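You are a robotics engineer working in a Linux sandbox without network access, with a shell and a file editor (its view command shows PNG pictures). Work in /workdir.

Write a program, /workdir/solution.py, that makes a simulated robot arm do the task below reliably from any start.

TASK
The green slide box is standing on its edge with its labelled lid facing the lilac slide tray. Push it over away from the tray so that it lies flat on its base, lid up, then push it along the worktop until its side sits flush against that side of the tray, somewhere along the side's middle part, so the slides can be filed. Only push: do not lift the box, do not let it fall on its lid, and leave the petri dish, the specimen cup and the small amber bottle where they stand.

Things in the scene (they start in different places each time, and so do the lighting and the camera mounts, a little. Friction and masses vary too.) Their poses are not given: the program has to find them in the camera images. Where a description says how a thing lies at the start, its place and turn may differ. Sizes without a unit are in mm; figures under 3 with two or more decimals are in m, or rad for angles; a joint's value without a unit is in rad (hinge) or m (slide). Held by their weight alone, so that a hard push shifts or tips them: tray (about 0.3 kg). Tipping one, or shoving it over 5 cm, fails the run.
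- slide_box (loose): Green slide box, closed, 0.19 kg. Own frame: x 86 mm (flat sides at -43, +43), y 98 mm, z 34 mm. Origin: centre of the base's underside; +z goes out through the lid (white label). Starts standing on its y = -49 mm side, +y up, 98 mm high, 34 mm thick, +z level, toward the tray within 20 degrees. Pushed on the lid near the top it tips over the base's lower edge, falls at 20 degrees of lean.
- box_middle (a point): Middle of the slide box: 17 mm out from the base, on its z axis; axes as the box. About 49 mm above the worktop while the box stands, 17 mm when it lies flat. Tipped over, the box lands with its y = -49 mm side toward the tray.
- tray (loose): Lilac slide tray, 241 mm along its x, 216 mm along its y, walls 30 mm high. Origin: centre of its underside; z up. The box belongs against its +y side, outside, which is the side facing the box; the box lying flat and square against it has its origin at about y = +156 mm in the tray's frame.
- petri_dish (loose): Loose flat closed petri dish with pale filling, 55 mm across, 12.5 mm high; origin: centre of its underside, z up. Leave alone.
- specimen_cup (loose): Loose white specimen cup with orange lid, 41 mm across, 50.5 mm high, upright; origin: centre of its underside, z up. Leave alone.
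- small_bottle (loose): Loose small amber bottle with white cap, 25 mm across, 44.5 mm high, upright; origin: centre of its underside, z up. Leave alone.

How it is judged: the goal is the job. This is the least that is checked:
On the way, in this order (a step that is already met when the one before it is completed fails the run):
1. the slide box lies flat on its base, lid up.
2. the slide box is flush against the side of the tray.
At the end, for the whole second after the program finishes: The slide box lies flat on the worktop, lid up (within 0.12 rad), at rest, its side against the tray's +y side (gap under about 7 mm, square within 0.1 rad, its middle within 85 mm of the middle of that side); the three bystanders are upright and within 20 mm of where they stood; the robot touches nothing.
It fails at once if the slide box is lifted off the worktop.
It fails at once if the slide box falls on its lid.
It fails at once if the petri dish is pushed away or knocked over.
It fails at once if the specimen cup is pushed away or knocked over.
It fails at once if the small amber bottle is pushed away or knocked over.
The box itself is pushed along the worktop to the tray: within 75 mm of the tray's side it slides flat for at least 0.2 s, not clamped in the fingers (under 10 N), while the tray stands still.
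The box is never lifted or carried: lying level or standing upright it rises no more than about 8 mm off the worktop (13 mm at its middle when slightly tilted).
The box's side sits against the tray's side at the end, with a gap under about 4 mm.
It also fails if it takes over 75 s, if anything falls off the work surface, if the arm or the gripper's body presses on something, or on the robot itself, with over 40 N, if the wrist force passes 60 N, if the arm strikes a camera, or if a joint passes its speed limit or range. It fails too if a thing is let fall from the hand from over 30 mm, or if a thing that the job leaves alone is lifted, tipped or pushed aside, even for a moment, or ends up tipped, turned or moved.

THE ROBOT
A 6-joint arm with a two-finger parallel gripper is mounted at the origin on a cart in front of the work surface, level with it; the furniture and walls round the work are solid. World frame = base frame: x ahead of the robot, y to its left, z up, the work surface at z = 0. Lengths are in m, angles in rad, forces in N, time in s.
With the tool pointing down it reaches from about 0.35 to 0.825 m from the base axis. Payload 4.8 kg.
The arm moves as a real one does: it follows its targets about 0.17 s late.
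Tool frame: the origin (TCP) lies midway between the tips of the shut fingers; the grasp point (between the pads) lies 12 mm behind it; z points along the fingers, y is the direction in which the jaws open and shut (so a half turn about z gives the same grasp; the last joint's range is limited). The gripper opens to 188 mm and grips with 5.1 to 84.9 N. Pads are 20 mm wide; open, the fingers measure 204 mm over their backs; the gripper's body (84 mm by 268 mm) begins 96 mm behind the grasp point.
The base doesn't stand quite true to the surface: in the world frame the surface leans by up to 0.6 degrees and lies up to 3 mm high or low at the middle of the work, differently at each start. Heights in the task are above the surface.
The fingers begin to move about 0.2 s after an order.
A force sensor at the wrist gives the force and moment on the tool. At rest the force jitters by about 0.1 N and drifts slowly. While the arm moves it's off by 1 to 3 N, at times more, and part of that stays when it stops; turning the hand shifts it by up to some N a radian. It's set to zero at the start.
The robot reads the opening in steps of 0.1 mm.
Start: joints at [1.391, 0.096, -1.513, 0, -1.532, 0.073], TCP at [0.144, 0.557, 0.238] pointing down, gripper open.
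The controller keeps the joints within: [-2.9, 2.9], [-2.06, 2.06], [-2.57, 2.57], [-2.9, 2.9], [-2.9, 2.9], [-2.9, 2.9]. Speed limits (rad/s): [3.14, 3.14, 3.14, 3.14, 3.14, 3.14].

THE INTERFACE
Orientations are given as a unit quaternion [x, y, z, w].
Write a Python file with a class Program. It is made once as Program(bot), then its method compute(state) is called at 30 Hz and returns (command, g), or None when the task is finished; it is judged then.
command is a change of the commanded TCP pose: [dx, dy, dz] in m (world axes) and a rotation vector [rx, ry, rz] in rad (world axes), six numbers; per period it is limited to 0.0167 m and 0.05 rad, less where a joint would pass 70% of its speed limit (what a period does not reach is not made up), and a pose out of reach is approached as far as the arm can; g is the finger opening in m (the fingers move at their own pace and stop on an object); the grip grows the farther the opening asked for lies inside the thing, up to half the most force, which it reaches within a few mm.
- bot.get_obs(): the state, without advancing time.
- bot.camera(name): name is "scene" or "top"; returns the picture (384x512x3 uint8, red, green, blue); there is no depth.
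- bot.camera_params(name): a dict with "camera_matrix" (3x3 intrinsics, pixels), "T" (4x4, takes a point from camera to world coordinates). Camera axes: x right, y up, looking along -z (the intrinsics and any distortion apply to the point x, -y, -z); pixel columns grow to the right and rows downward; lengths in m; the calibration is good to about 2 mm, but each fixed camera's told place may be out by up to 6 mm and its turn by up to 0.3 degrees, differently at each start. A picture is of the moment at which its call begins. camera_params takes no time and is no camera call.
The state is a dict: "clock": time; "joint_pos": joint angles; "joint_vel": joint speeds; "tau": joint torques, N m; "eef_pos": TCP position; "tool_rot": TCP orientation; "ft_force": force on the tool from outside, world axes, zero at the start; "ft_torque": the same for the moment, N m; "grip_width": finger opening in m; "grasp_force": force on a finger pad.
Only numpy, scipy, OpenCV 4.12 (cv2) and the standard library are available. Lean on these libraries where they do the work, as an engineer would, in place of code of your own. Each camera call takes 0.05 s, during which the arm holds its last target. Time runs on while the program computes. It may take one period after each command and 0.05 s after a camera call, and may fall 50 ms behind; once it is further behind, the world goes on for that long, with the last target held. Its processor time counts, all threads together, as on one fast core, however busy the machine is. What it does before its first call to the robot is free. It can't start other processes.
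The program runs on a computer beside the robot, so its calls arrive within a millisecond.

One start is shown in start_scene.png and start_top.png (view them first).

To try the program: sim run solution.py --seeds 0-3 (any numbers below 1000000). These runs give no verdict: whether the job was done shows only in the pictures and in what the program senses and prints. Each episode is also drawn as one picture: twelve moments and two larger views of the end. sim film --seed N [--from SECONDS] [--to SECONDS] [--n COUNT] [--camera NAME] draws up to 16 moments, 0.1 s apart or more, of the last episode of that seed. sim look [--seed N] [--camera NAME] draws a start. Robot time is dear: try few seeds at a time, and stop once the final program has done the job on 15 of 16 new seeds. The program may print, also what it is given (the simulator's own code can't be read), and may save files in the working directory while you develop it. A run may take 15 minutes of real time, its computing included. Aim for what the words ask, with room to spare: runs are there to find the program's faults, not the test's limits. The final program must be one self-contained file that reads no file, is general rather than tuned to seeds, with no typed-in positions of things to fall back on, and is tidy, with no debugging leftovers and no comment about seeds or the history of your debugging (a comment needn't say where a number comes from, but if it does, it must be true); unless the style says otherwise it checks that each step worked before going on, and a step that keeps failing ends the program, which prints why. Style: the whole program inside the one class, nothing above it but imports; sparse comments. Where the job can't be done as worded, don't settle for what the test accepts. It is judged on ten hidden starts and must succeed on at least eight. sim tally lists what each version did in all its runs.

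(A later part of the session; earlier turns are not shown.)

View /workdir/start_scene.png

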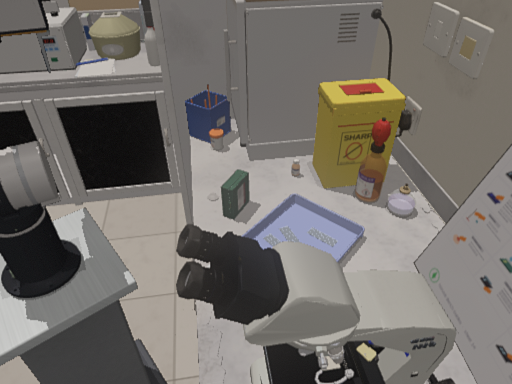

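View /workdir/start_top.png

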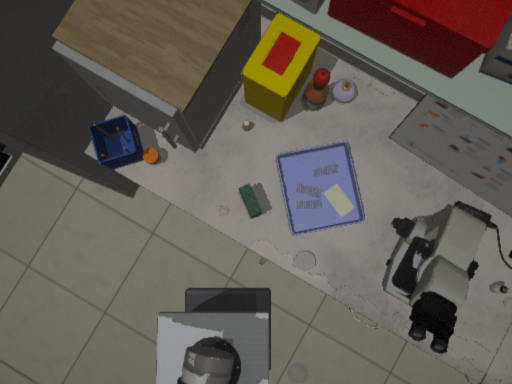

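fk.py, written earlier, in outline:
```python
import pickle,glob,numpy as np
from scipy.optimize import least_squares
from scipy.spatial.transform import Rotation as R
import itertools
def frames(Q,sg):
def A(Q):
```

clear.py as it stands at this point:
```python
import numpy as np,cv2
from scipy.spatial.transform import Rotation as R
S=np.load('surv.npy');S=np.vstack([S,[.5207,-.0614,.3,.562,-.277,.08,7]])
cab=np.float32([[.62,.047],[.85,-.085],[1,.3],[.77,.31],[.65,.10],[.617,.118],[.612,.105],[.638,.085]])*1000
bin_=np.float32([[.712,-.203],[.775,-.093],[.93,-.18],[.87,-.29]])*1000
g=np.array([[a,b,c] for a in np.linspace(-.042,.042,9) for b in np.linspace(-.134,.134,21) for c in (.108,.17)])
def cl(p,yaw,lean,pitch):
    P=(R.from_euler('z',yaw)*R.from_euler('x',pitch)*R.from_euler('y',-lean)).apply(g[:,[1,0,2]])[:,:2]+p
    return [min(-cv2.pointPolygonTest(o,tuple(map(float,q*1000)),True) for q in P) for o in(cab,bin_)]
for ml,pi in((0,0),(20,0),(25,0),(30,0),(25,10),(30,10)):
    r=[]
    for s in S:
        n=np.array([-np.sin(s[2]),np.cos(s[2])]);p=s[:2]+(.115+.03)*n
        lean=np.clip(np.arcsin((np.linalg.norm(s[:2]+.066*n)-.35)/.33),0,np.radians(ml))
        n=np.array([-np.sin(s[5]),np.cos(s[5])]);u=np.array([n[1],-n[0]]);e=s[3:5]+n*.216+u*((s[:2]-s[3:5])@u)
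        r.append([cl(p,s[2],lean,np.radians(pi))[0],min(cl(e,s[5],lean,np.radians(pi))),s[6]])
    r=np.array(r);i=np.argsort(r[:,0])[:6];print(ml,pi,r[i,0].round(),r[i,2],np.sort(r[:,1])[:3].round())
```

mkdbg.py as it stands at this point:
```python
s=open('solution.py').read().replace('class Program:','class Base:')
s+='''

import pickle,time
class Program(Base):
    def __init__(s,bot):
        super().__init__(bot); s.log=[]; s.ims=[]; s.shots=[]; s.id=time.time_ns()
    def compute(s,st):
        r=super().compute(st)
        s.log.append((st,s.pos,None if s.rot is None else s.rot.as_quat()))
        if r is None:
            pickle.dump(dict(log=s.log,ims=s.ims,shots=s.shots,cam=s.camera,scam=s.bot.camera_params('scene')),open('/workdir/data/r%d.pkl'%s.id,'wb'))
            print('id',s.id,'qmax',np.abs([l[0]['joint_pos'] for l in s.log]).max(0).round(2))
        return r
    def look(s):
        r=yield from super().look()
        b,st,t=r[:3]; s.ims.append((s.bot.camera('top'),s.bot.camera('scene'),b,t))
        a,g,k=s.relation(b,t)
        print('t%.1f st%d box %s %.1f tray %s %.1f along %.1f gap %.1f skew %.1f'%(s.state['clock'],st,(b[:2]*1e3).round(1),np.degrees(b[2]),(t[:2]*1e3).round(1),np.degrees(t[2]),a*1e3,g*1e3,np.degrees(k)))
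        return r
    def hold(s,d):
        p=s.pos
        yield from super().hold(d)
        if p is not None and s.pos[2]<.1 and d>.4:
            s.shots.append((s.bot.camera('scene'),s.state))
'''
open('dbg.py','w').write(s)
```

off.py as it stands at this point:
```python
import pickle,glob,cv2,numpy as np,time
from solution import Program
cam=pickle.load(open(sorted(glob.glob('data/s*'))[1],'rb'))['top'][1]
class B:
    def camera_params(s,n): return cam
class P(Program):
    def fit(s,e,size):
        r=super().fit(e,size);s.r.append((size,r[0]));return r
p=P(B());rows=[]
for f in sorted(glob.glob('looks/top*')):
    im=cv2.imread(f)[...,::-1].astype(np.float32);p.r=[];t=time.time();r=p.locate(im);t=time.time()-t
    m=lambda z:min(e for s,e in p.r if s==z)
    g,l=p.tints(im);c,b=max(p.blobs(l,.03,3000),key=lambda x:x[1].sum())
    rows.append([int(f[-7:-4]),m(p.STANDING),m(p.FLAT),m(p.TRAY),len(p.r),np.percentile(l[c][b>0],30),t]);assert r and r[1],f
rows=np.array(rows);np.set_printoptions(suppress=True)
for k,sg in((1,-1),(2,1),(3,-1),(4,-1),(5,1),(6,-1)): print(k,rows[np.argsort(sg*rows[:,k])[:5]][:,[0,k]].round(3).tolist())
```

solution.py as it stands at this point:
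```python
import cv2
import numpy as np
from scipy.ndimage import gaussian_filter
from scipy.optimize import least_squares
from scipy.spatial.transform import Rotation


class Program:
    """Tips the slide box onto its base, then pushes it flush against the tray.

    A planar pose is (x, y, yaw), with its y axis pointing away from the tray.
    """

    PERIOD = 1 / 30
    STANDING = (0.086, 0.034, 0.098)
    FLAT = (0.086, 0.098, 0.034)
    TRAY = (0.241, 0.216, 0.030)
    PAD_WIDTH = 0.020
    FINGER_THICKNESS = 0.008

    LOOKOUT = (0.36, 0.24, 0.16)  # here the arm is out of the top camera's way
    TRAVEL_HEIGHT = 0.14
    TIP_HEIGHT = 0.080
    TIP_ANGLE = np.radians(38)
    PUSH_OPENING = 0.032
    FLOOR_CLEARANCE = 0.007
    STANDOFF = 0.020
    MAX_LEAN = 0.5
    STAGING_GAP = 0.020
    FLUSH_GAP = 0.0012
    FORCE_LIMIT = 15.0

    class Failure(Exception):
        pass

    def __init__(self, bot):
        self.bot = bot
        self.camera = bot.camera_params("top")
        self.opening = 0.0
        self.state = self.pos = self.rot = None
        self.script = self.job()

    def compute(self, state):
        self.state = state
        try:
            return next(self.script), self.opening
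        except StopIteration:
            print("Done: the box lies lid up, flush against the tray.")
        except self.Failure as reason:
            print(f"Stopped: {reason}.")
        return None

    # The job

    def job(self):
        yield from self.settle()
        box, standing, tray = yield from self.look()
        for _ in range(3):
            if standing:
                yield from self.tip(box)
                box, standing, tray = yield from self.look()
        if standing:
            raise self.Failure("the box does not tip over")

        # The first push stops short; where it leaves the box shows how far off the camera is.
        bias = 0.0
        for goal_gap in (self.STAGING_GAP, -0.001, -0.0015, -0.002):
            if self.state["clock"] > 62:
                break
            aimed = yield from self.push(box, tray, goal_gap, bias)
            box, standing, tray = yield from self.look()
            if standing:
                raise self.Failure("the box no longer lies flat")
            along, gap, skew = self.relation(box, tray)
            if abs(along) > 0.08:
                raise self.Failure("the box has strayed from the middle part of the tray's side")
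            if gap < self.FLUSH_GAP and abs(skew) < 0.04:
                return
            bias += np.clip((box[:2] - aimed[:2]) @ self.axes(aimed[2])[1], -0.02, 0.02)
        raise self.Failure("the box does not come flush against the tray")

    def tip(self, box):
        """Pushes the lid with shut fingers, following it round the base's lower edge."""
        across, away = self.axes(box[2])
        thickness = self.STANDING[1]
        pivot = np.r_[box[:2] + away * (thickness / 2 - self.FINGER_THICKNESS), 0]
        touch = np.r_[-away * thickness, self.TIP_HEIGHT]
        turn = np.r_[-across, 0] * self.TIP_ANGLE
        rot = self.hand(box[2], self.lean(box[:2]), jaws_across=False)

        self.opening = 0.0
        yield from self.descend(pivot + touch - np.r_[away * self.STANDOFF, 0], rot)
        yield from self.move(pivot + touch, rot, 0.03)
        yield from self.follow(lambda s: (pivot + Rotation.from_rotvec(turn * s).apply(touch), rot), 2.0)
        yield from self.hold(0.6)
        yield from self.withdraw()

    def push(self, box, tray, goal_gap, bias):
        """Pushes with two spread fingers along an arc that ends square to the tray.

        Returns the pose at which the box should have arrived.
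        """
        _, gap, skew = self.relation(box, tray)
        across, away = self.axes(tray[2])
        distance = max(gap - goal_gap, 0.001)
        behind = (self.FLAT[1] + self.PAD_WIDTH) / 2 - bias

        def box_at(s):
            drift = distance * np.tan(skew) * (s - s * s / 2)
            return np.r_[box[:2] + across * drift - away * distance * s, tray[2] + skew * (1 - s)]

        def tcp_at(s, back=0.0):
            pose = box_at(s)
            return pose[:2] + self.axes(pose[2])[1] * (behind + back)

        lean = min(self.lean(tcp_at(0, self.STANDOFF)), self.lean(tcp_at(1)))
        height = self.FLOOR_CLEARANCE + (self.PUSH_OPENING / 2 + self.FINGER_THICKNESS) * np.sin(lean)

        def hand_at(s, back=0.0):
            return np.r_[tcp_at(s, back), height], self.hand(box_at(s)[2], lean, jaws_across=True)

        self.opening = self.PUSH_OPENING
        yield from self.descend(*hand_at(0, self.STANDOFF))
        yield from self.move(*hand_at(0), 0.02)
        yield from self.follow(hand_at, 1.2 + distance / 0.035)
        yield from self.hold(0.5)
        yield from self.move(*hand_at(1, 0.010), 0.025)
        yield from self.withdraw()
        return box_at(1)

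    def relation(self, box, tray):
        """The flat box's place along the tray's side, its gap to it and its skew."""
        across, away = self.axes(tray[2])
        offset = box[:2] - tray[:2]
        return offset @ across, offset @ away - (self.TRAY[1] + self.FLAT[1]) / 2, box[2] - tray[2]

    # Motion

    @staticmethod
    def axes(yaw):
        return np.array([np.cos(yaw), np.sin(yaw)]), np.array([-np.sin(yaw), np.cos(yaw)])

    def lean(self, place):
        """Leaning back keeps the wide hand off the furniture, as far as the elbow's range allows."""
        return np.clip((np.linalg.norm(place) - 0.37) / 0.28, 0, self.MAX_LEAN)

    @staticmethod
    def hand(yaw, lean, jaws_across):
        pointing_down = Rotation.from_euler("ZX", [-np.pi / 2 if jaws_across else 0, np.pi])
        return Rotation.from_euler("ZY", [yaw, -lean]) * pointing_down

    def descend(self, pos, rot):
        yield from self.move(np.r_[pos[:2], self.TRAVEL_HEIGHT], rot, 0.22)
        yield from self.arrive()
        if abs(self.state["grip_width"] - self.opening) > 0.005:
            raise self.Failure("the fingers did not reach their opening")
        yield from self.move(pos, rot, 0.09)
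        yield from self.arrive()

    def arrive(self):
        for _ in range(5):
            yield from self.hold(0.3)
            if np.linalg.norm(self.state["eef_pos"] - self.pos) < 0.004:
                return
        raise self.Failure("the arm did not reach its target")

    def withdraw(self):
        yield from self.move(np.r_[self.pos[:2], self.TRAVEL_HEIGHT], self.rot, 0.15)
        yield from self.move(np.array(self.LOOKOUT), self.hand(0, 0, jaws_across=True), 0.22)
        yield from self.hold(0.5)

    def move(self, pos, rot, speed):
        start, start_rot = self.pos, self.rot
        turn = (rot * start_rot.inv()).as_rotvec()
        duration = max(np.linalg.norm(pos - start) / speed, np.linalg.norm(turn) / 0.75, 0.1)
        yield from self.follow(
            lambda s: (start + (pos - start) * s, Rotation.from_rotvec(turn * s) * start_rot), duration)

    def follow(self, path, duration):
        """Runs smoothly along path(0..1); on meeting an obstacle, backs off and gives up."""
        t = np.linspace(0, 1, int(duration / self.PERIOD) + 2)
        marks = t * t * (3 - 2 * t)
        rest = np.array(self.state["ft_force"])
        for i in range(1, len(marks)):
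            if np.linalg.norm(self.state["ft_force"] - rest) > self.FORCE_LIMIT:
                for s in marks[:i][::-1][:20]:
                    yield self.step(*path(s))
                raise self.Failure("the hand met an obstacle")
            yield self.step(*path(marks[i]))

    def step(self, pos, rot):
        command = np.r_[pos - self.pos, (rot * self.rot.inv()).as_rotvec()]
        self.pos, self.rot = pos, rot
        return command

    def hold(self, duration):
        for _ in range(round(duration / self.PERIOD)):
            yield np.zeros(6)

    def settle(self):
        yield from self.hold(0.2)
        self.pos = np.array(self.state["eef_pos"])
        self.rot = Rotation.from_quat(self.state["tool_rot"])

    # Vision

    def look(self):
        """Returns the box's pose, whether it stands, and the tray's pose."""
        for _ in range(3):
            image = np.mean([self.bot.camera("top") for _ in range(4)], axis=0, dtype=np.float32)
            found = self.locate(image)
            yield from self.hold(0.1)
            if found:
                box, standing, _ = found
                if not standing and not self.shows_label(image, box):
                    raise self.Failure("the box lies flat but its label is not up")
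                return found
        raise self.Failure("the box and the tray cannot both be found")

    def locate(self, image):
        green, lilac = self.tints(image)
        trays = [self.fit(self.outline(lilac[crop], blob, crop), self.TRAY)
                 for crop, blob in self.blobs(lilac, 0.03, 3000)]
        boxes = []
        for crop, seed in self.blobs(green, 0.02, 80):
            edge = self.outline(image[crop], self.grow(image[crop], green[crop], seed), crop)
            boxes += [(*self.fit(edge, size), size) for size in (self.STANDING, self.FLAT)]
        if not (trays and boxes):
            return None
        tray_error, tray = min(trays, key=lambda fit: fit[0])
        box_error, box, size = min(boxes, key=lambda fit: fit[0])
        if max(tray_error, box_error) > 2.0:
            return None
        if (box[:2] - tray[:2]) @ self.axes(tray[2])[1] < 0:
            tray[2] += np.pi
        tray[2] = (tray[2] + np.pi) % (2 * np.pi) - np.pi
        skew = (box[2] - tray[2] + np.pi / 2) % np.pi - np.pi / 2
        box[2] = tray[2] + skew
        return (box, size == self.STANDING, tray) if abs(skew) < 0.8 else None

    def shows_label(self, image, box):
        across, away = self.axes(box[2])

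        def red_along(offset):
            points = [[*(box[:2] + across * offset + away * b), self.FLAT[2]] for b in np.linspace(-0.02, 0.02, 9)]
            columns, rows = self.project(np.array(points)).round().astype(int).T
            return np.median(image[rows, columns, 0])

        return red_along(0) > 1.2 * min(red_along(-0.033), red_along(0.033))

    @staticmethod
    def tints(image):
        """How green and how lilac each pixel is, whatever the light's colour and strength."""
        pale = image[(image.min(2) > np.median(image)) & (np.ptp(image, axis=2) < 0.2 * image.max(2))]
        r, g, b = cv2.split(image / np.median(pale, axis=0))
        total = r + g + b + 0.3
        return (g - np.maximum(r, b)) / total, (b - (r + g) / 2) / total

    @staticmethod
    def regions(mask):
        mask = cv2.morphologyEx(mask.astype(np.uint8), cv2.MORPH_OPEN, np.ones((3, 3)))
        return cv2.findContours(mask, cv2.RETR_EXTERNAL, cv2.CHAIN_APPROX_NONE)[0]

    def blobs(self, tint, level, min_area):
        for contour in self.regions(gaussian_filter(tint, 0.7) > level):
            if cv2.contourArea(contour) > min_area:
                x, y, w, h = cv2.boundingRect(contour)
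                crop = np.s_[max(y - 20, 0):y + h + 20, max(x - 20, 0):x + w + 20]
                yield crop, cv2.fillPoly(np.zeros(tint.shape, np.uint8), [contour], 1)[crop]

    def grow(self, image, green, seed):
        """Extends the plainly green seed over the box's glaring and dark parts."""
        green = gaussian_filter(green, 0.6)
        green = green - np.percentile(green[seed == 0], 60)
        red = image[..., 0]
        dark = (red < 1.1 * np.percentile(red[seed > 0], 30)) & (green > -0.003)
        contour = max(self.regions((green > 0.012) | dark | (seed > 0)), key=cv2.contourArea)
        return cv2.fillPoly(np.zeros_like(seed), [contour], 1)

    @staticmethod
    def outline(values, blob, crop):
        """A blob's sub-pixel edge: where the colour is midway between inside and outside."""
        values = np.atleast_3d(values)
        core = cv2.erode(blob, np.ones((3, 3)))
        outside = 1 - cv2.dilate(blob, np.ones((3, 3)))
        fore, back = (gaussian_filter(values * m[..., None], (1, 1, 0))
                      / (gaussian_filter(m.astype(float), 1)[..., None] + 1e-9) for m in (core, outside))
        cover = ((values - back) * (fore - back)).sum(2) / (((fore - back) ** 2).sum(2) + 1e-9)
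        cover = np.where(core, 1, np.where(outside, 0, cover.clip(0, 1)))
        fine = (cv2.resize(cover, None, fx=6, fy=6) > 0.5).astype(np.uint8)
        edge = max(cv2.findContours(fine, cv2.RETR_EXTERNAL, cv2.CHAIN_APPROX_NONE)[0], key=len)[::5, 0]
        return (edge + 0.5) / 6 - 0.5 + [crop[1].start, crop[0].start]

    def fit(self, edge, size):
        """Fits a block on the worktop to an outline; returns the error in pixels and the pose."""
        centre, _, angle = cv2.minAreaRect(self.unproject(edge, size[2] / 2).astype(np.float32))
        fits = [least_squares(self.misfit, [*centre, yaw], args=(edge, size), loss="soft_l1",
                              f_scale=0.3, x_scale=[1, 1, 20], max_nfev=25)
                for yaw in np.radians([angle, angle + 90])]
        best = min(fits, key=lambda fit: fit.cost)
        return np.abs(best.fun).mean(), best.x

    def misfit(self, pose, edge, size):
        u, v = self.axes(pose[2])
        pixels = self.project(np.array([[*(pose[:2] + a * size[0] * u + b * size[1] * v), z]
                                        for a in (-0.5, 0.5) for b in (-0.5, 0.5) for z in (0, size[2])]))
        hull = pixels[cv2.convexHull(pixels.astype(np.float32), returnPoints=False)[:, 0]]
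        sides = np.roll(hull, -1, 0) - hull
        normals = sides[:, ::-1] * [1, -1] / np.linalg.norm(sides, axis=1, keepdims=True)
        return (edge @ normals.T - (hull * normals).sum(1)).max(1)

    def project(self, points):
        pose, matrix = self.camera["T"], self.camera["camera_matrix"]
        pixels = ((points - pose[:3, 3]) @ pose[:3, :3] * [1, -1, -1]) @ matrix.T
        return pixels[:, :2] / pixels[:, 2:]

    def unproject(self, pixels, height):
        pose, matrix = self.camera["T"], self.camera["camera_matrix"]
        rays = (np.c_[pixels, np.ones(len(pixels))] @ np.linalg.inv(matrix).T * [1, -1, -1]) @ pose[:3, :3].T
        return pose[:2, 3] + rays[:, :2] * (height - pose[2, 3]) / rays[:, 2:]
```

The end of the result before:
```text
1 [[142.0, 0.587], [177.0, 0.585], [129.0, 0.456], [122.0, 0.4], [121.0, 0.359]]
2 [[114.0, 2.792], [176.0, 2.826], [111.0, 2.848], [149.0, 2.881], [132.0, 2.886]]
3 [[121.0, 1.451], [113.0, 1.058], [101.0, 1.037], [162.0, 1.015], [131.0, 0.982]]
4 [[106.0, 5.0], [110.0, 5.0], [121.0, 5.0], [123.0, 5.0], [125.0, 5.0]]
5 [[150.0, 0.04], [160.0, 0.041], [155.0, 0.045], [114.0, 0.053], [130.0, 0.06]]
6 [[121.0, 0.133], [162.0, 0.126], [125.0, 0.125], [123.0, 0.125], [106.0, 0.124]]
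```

```bash
cd /workdir; sed -i 's/for crop, blob in self.blobs(lilac, 0.03, 3000)\]/for level in (0.02, 0.035) for crop, blob in self.blobs(lilac, level, 3000)]/' solution.py; python3 off.py; python3 mkdbg.py; for s in 161 149 173 150; do sim run dbg.py --seeds $s; done
```

```text
1 [[142.0, 0.587], [177.0, 0.585], [129.0, 0.456], [122.0, 0.4], [121.0, 0.359]]
2 [[114.0, 2.792], [176.0, 2.826], [111.0, 2.848], [149.0, 2.881], [132.0, 2.886]]
3 [[121.0, 1.36], [113.0, 1.028], [101.0, 1.006], [131.0, 0.943], [145.0, 0.91]]
4 [[125.0, 8.0], [123.0, 7.0], [156.0, 7.0], [162.0, 7.0], [159.0, 7.0]]
5 [[150.0, 0.04], [160.0, 0.041], [155.0, 0.045], [114.0, 0.053], [130.0, 0.06]]
6 [[125.0, 0.157], [169.0, 0.148], [159.0, 0.141], [123.0, 0.138], [156.0, 0.132]]
seed 161: ran (18.42 s, 0.1 s of it while the program computed)
  peaks (forces smoothed over 0.04 s; joint_speed as a share of its limit): {'wrist_N': 24.48, 'joint_speed': 0.51}
  printed:
    t0.6 st1 box [ 529.5 -113.7] -5.3 tray [ 559.4 -301.6] 5.1 along -12.9 gap 32.8 skew -10.4
    t12.7 st0 box [534.9 -45.4] -5.3 tray [ 559.4 -301.6] 5.1 along -1.4 gap 100.3 skew -10.5
    Stopped: the hand met an obstacle.
    id 1799217843297456649 qmax [1.39 0.74 2.38 0.29 1.53 2.25]
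seed 161 drawn, picture: /workdir/pics/film_14_161.png
1 run
seed 149: ran (39.21 s, 0.16 s of it while the program computed)
  peaks (forces smoothed over 0.04 s; joint_speed as a share of its limit): {'wrist_N': 2.65, 'joint_speed': 0.57}
  printed:
    t0.6 st1 box [ 411.5 -150.6] 34.9 tray [ 472.5 -332.6] 14.7 along -12.8 gap 34.4 skew 20.2
    t13.5 st0 box [371.  -93.3] 34.3 tray [ 472.5 -332.6] 14.7 along -37.2 gap 100.2 skew 19.5
    t26.7 st0 box [ 405. -169.] 14.2 tray [ 472.5 -332.6] 14.7 along -23.8 gap 18.4 skew -0.5
    t37.8 st0 box [ 409.2 -186.9] 14.0 tray [ 472.5 -332.7] 14.8 along -24.1 gap 0.1 skew -0.7
    Done: the box lies lid up, flush against the tray.
    id 1799217863742781150 qmax [1.39 0.7  2.42 0.24 1.53 2.25]
seed 149 drawn, picture: /workdir/pics/film_15_149.png
1 run
seed 173: ran (28.41 s, 0.21 s of it while the program computed)
  peaks (forces smoothed over 0.04 s; joint_speed as a share of its limit): {'wrist_N': 3.0, 'joint_speed': 0.56}
  printed:
    t0.6 st1 box [ 418.9 -143.7] -1.2 tray [ 482.8 -345.6] 10.0 along -28.0 gap 52.9 skew -11.2
    t12.7 st0 box [420.2 -77.3] -0.9 tray [ 482.8 -345.6] 10.0 along -15.2 gap 118.0 skew -10.9
    Stopped: the box and the tray cannot both be found.
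    id 1799217896452991530 qmax [1.39 0.79 2.36 0.11 1.53 2.25]
seed 173 drawn, picture: /workdir/pics/film_16_173.png
1 run
seed 150: ran (38.09 s, 0.17 s of it while the program computed)
  peaks (forces smoothed over 0.04 s; joint_speed as a share of its limit): {'wrist_N': 2.41, 'joint_speed': 0.59}
  printed:
    t0.6 st1 box [ 448.9 -185.4] -9.5 tray [ 481.  -397.8] 6.6 along -7.6 gap 57.6 skew -16.0
    t12.4 st0 box [ 460.5 -116.4] -9.1 tray [ 481.  -397.8] 6.5 along 11.4 gap 124.9 skew -15.6
    t25.7 st0 box [ 456.9 -230.8] 5.8 tray [ 481.1 -397.7] 6.6 along -4.9 gap 11.5 skew -0.8
    t36.7 st0 box [ 457.3 -241.7] 5.5 tray [ 481.1 -397.9] 6.6 along -5.7 gap 0.9 skew -1.1
    Done: the box lies lid up, flush against the tray.
    id 1799217922412259903 qmax [1.39 0.9  2.42 0.25 1.53 2.25]
seed 150 drawn, picture: /workdir/pics/film_17_150.png
1 run
```

View /workdir/pics/film_14_161.png

View /workdir/pics/film_16_173.png

```bash
cd /workdir; python3 -c "
import pickle,numpy as np
d=pickle.load(open('data/r1799217843297456649.pkl','rb'))
for st,p,q in d['log'][-110::3]: print('%.2f'%st['clock'],(st['eef_pos']*1e3).round(1),(p*1e3).round(1),st['ft_force'].round(1),st['ft_torque'].round(2))
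"; sim tally
```

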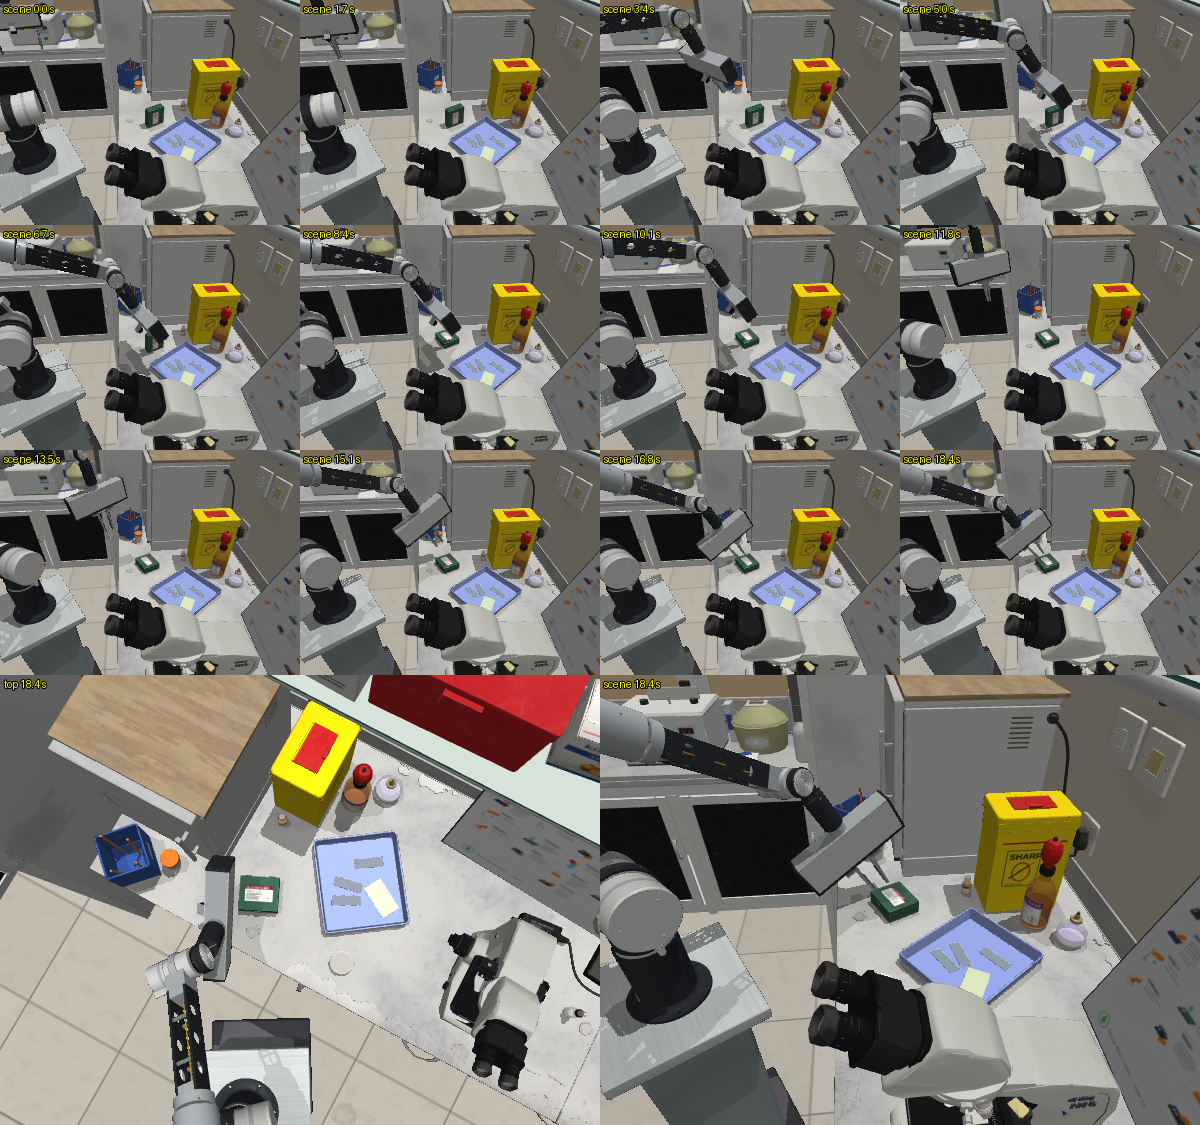

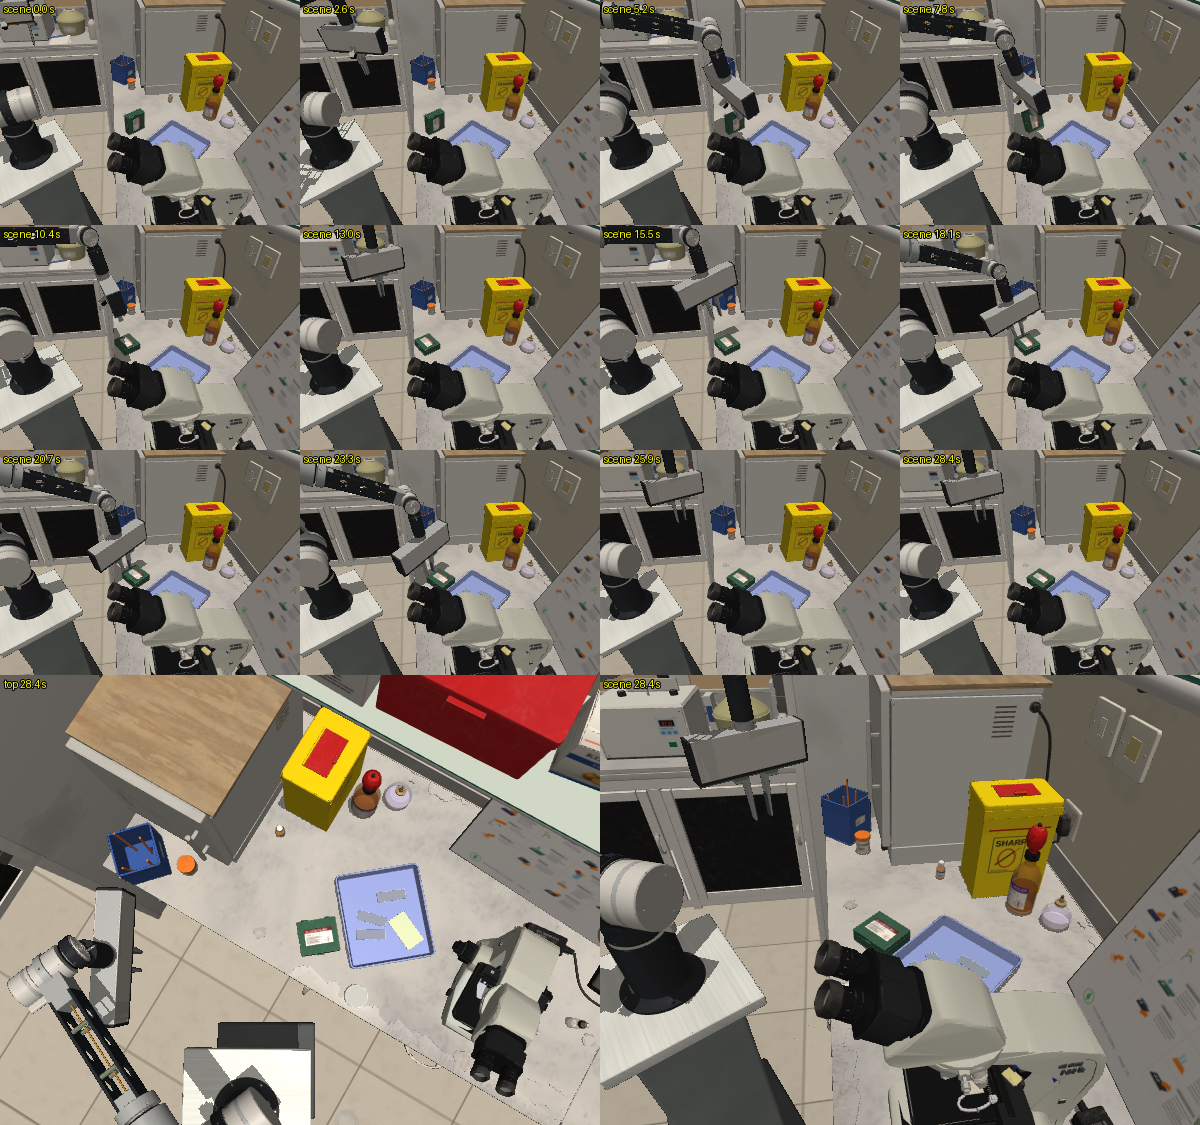

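```text
13.48 [432.1 158.  155.2] [472.5 112.3 147.7] [-1.1 -0.2 -0.3] [0.   0.25 0.  ]
13.58 [453.1 134.2 152.8] [492.8  89.3 145.4] [-0.6 -0.2 -0.6] [-0.    0.31 -0.01]
13.68 [474.  110.4 150.3] [511.   68.6 143.4] [ 0.3 -1.2  0.1] [-0.01  0.39 -0.01]
13.78 [493.7  87.8 148. ] [526.   51.7 141.8] [-0.7 -0.7  0.1] [-0.    0.45  0.  ]
13.88 [511.   67.4 146. ] [536.6  39.6 140.6] [-1.3  0.   1. ] [0.05 0.61 0.02]
13.98 [525.1  50.3 144.5] [541.9  33.6 140. ] [-0.4 -1.7 -0.4] [-0.02  0.58 -0.02]
14.08 [535.4  34.8 144.2] [542.2  33.2 140. ] [ 0.9 -5.2 -0.3] [-0.45  0.52 -0.25]
14.18 [538.7  32.2 143.2] [542.2  33.2 140. ] [-15.1  -0.3   2.9] [ 0.03  0.66 -0.02]
14.28 [539.5  32.3 142.4] [542.2  33.2 140. ] [-15.7  -1.5   1.9] [-0.04  0.87 -0.03]
14.38 [539.8  32.1 142. ] [542.2  33.2 139.2] [-14.8   0.8   0.7] [0.09 1.03 0.3 ]
14.48 [539.9  32.2 141.8] [542.2  33.2 135. ] [-15.4   1.    1.1] [0.1  1.04 0.33]
14.58 [540.5  32.3 141.5] [542.2  33.2 127.9] [-21.7   0.3   5.6] [0.09 0.55 0.24]
14.68 [540.9  32.3 138.2] [542.2  33.2 118.5] [-22.    0.2   5.2] [0.09 0.55 0.22]
14.78 [540.9  32.3 131.1] [542.2  33.2 107.2] [-22.5   0.    5.5] [0.08 0.54 0.22]
14.88 [540.8  32.3 121.6] [542.2  33.2  94.7] [-22.3  -1.1   6.6] [0.09 0.55 0.22]
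14.98 [540.7  32.4 110.3] [542.2  33.2  81.5] [-23.2  -0.5   6.4] [0.09 0.55 0.22]
15.08 [540.6  32.4  97.7] [542.2  33.2  68.2] [-23.1   0.8   6.2] [0.11 0.55 0.28]
15.18 [540.5  32.1  84.4] [542.2  33.2  55.4] [-23.6   0.4   5.8] [0.1  0.56 0.25]
15.28 [540.4  32.   71.2] [542.2  33.2  43.6] [-24.3   0.5   6. ] [0.09 0.55 0.24]
15.38 [540.3  31.8  58.4] [542.2  33.2  33.5] [-24.3   0.7   5.6] [0.1  0.55 0.26]
15.48 [540.2  31.7  46.7] [542.2  33.2  25.6] [-23.    0.5   5.3] [0.1  0.57 0.27]
15.58 [540.2  31.6  36.8] [542.2  33.2  20.4] [-23.2   0.1   5.2] [0.1  0.56 0.25]
15.68 [540.1  31.6  29. ] [542.2  33.2  18.5] [-22.9  -0.7   5. ] [0.1  0.55 0.25]
15.78 [540.   31.5  24. ] [542.2  33.2  18.5] [-19.1   0.1   3.4] [0.11 0.73 0.24]
15.88 [539.8  31.4  21.4] [542.2  33.2  18.5] [-12.5   0.6  -1. ] [0.09 1.23 0.25]
15.98 [539.5  31.4  20.4] [542.2  33.2  18.5] [-12.4   0.6  -1.3] [0.08 1.32 0.27]
16.08 [539.4  31.3  20.1] [542.2  32.7  18.5] [-12.5   0.5  -1.6] [0.08 1.34 0.26]
16.18 [539.4  31.2  20. ] [542.   31.3  18.5] [-12.6   1.4  -1.5] [0.12 1.37 0.42]
16.28 [539.6  30.7  20. ] [541.8  29.2  18.5] [-14.5   3.3  -0.9] [0.19 1.31 0.72]
16.38 [539.7  29.4  19.9] [541.6  26.6  18.5] [-17.2   4.8   0.4] [0.27 1.11 0.93]
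16.48 [539.7  27.4  19.6] [541.3  23.7  18.5] [-14.4   3.3   1. ] [0.21 1.06 0.82]
16.58 [542.5  23.7  21.2] [541.3  23.7  18.5] [ 2.1 -1.2  0.4] [0.03 0.46 0.01]
16.68 [542.5  21.3  21. ] [541.6  26.6  18.5] [ 0.9 -0.8  1.6] [0.01 0.52 0.01]
16.78 [542.4  20.8  21. ] [541.8  29.2  18.5] [-0.1 -0.5 -0. ] [0.05 0.63 0.01]
16.88 [542.4  22.4  21. ] [542.   31.3  18.5] [-0.2 -1.2 -0.1] [-0.01  0.67 -0.01]
16.98 [542.8  25.2  21.5] [542.2  32.7  18.5] [-0.  -0.5 -0.2] [ 0.03  0.64 -0.01]
17.08 [543.1  27.9  22. ] [542.2  33.2  18.5] [-0.3 -0.9  0.2] [ 0.05  0.61 -0.01]
version 1, probe.py: 12 runs, on seeds 0-11; peak wrist force 2 N, highest fall 0 mm, largest shift of a thing to be left alone 0 mm
version 2, dbg.py: 1 runs, on seeds 1; peak wrist force 3 N, highest fall 10 mm, largest shift of a thing to be left alone 0 mm
version 3, dbg.py: 4 runs, on seeds 149-150,161,173; peak wrist force 24 N, highest fall 16 mm, largest shift of a thing to be left alone 0 mm
The program as it stands hasn't run.
```

```bash
cd /workdir; cat > clear.py <<'E'
import numpy as np,cv2
from scipy.spatial.transform import Rotation as R
from fk import ik,hand
np.set_printoptions(suppress=True)
S=np.load('surv.npy');S=np.vstack([S,[.5207,-.0614,.3,.562,-.277,.08,7]])
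cab=(np.float32([[.62,.047],[.85,-.085],[1,.3],[.77,.31],[.65,.10],[.617,.118],[.612,.105],[.638,.085]])-np.float32([.014,0]))*1000
g=np.array([[a,b,c] for a in np.linspace(-.042,.042,17) for b in np.linspace(-.134,.134,21) for c in (.108,.17)])
def cl(p,yaw,lean,sw=[1,0,2]):
    P=(R.from_euler('z',yaw)*R.from_euler('y',-lean)).apply(g[:,sw])[:,:2]+p
    return min(-cv2.pointPolygonTest(cab,tuple(map(float,q*1000)),True) for q in P)
for ml,r0,k,ks in((.5,.37,.28,0),(.62,.37,.28,0),(.62,.37,.26,.025),(.66,.37,.26,.025)):
    r=[]
    for s in S:
        n=np.array([-np.sin(s[2]),np.cos(s[2])]);u=np.array([n[1],-n[0]]);p=s[:2]+(.117+.03)*n+u*ks*(s[2]-s[5])
        lean=np.clip((np.linalg.norm(p)-r0)/k,0,ml)
        q=ik(np.r_[p,.018],hand(s[2],lean),[0,-.4,-2.4,0,-1,1.5])
        r.append([cl(p,s[2],lean),s[6],q[2],q[4],cl(s[:2]+.03*n,s[2],lean,[0,1,2])])
    r=np.array(r);i=np.argsort(r[:,0])[:6];print(ml,r[i,0].round(),r[i,1],'j3',r[:,2].min().round(2),'j5',r[:,3].max().round(2),'tip',r[:,4].min().round())
E
python3 clear.py
python3 - <<'E'
s=open('/workdir/mkdbg.py').read()
s=s.replace("    def hold(s,d):","""    def locate(s,im):
        np.savez_compressed('/workdir/data/l%d_%d.npz'%(s.id,s.state['clock']),im=im.astype(np.float16),T=s.camera['T'],K=s.camera['camera_matrix'])
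        return super().locate(im)
    def hold(s,d):""")
open('/workdir/mkdbg.py','w').write(s)
E
python3 mkdbg.py; sim run dbg.py --seeds 173; cat > v1.py <<'E'
import glob,numpy as np,cv2
from solution import Program as P
o=[]
for f in sorted(glob.glob('data/l*'))[-4:-1]:
    im=np.load(f)['im'].astype(np.float32);g,l=P.tints(im);sl=np.s_[180:250,225:315]
    o.append(cv2.resize(np.vstack([im[sl][...,::-1],np.repeat(np.clip(g[sl]*3000+60,0,255)[...,None],3,2)]).astype(np.uint8),None,fx=6,fy=6,interpolation=0))
cv2.imwrite('z.png',np.hstack(o))
E
python3 v1.py
```

View /workdir/z.png

```text
9.335379834716163e-16 (1, 1, -1, 1, -1, 1)
[ 0.2439  0.0108  0.      0.3863 -0.      0.5367 -0.     -0.0526  0.3692] 9.992007221626409e-16
0.5 [-2. 15. 17. 22. 25. 34.] [161. 139. 141. 109. 140. 104.] j3 -2.46 j5 -0.52 tip 78.0
0.62 [15. 21. 23. 27. 34. 36.] [161. 139. 141. 140. 109. 138.] j3 -2.51 j5 -0.37 tip 91.0
0.62 [21. 28. 31. 34. 35. 39.] [161. 139. 141. 140. 109. 179.] j3 -2.53 j5 -0.37 tip 92.0
0.66 [25. 28. 31. 34. 39. 40.] [161. 139. 141. 140. 179. 109.] j3 -2.55 j5 -0.32 tip 94.0
seed 173: ran (28.99 s, 0.76 s of it while the program computed)
  peaks (forces smoothed over 0.04 s; joint_speed as a share of its limit): {'wrist_N': 2.94, 'joint_speed': 0.56}
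  printed:
    t0.7 st1 box [ 418.9 -143.7] -1.2 tray [ 482.8 -345.6] 10.0 along -28.0 gap 52.9 skew -11.2
    t12.9 st0 box [420.2 -76.6] -1.1 tray [ 482.8 -345.6] 10.0 along -15.0 gap 118.8 skew -11.1
    Stopped: the box and the tray cannot both be found.
    id 1799218025718180276 qmax [1.39 0.79 2.36 0.11 1.53 2.25]
seed 173 drawn, picture: /workdir/pics/film_18_173.png
1 run
```

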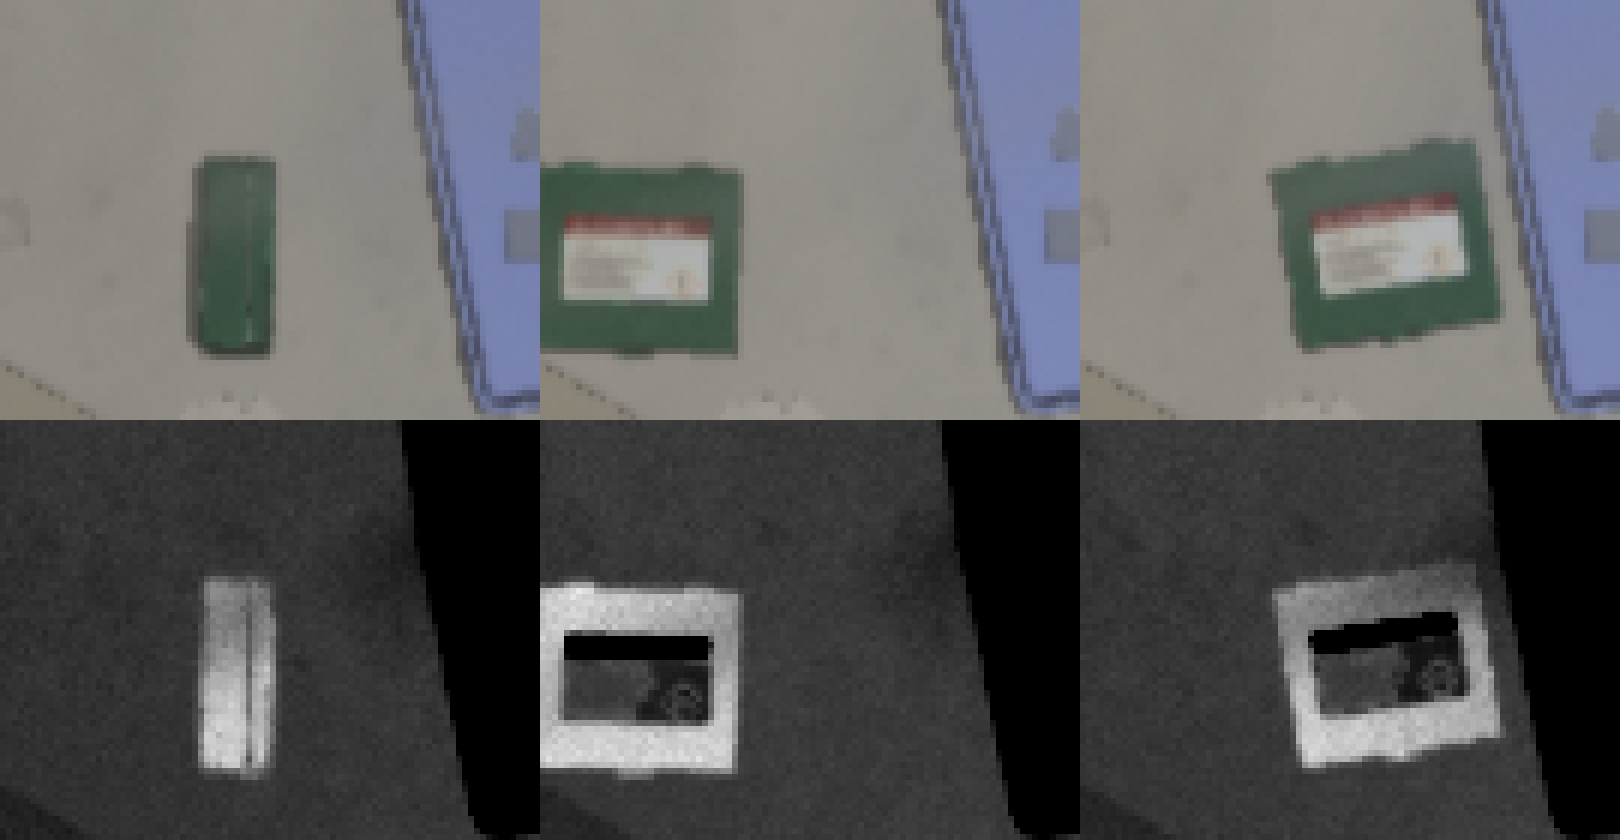

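```bash
cd /workdir; python3 - <<'E'
s=open('solution.py').read()
def rep(a,b):
    global s
    assert s.count(a)==1,a
    s=s.replace(a,b)
rep("return (g - np.maximum(r, b)) / total, (b - (r + g) / 2) / total","green = g - r - 2 * np.maximum(b - g, 0) - np.maximum(r - b, 0)\n        return green / total, (b - (r + g) / 2) / total")
rep("self.blobs(green, 0.02, 80)","self.blobs(green, 0.035, 80, 2500)")
rep("self.blobs(lilac, level, 3000)","self.blobs(lilac, level, 3000, 15000)")
rep("level, min_area):","level, min_area, max_area):")
rep("if cv2.contourArea(contour) > min_area:","if min_area < cv2.contourArea(contour) < max_area:")
rep("(green > 0.012)","(green > 0.022)")
rep("(green > -0.003)","(green > 0)")
rep("MAX_LEAN = 0.5\n","MAX_LEAN = 0.62\n")
rep("    PUSH_OPENING = 0.032\n","    PUSH_OPENING = (0.044, 0.024)  # upright and at full lean, so both fingertips stay below the lid\n")
rep("""            return pose[:2] + self.axes(pose[2])[1] * (behind + back)
""","""            side, rear = self.axes(pose[2])
            return pose[:2] + rear * (behind + back) + side * aside
""")
rep("""/ 2 - bias
""","""/ 2 - bias
        aside = np.clip(0.025 * skew, -0.009, 0.009)  # an off-centre push helps the turn
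""")
rep("""        height = self.FLOOR_CLEARANCE + (self.PUSH_OPENING / 2 +""","""        self.opening = np.interp(lean, [0, self.MAX_LEAN], self.PUSH_OPENING)
        height = self.FLOOR_CLEARANCE + (self.opening / 2 +""")
rep("        self.opening = self.PUSH_OPENING\n","")
rep("""        rest = np.array(self.state["ft_force"])
""","")
rep('self.state["ft_force"] - rest)','self.state["ft_force"] - self.free_force)')
rep("self.state = self.pos = self.rot = None","self.state = self.pos = self.rot = self.free_force = None")
rep("""        self.rot = Rotation.from_quat(self.state["tool_rot"])
""","""        self.rot = Rotation.from_quat(self.state["tool_rot"])
        self.free_force = np.array(self.state["ft_force"])
""")
rep("""        yield from self.hold(0.5)

    def move""","""        yield from self.hold(0.5)
        self.free_force = np.array(self.state["ft_force"])

    def move""")
open('solution.py','w').write(s)
E
sed -i 's/p.blobs(l,.03,3000)/p.blobs(l,.03,3000,15000)/' off.py
cat >> off.py <<'E'
L=[(f,np.load(f)['im'].astype(np.float32),dict(T=np.load(f)['T'],camera_matrix=np.load(f)['K'])) for f in sorted(glob.glob('data/l*'))[:5]]
for f in sorted(glob.glob('data/r*'))[:5]:
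    d=pickle.load(open(f,'rb'));L+=[(f,i[0].astype(np.float32),d['cam']) for i in d['ims']]
for f,im,c in L:
    p.camera=c;p.r=[];r=p.locate(im);m=lambda z:round(min(e for s,e in p.r if s==z),2)
    print(f[-12:],r[1],m(p.STANDING),m(p.FLAT),m(p.TRAY),len(p.r),(np.array(p.relation(r[0],r[2]))*[1e3,1e3,57.3]).round(1),p.shows_label(im,r[0]))
E
python3 off.py
```

```text
1 [[142.0, 0.588], [143.0, 0.493], [129.0, 0.464], [122.0, 0.413], [102.0, 0.368]]
2 [[114.0, 2.785], [149.0, 2.851], [176.0, 2.86], [111.0, 2.878], [156.0, 2.902]]
3 [[121.0, 1.36], [113.0, 1.028], [101.0, 1.006], [131.0, 0.943], [145.0, 0.91]]
4 [[169.0, 7.0], [125.0, 6.0], [123.0, 5.0], [100.0, 5.0], [131.0, 5.0]]
5 [[150.0, 0.04], [160.0, 0.041], [155.0, 0.045], [114.0, 0.053], [130.0, 0.06]]
6 [[169.0, 0.151], [125.0, 0.122], [131.0, 0.116], [137.0, 0.113], [159.0, 0.112]]
180276_0.npz True 0.27 3.02 0.24 4 [-28.1  52.9 -11.2] False
80276_12.npz False 5.7 0.22 0.24 4 [-15.  118.8 -11.2] True
80276_26.npz False 5.73 0.27 0.24 4 [-24.9  18.2  -0.5] True
80276_27.npz False 5.73 0.27 0.23 4 [-24.8  18.3  -0.4] True
86861011.pkl True 0.14 3.08 0.49 4 [-27.3  43.3  -3.8] False
86861011.pkl False 5.86 0.52 0.48 4 [-23.7 115.1  -3.7] True
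86861011.pkl False 5.73 0.45 0.48 4 [-26.1  29.8   0. ] True
86861011.pkl False 5.64 0.45 0.57 4 [-26.6  -1.   -0.5] True
97456649.pkl True 0.19 3.14 0.38 4 [-12.9  32.9 -10.5] False
97456649.pkl False 5.24 0.23 0.39 4 [ -1.5 100.3 -10.5] True
42781150.pkl True 0.22 2.93 0.36 4 [-12.5  34.5  20.1] False
42781150.pkl False 6.12 0.33 0.36 4 [-37.2 100.2  19.5] True
42781150.pkl False 6.11 0.29 0.35 4 [-23.8  18.4  -0.5] True
42781150.pkl False 6.01 0.35 0.38 4 [-24.1  -0.1  -1. ] True
52991530.pkl True 0.27 3.01 0.24 4 [-28.1  52.9 -11.2] False
52991530.pkl False 5.75 0.23 0.25 4 [-15.2 118.1 -10.9] True
12259903.pkl True 0.26 3.0 0.64 4 [ -7.5  57.7 -16.2] False
12259903.pkl False 5.55 0.24 0.66 4 [ 11.7 124.9 -15.9] True
12259903.pkl False 5.67 0.45 0.65 4 [-5.  11.5 -0.8] True
12259903.pkl False 5.32 0.36 0.71 4 [-6.   0.1 -1. ] True
```

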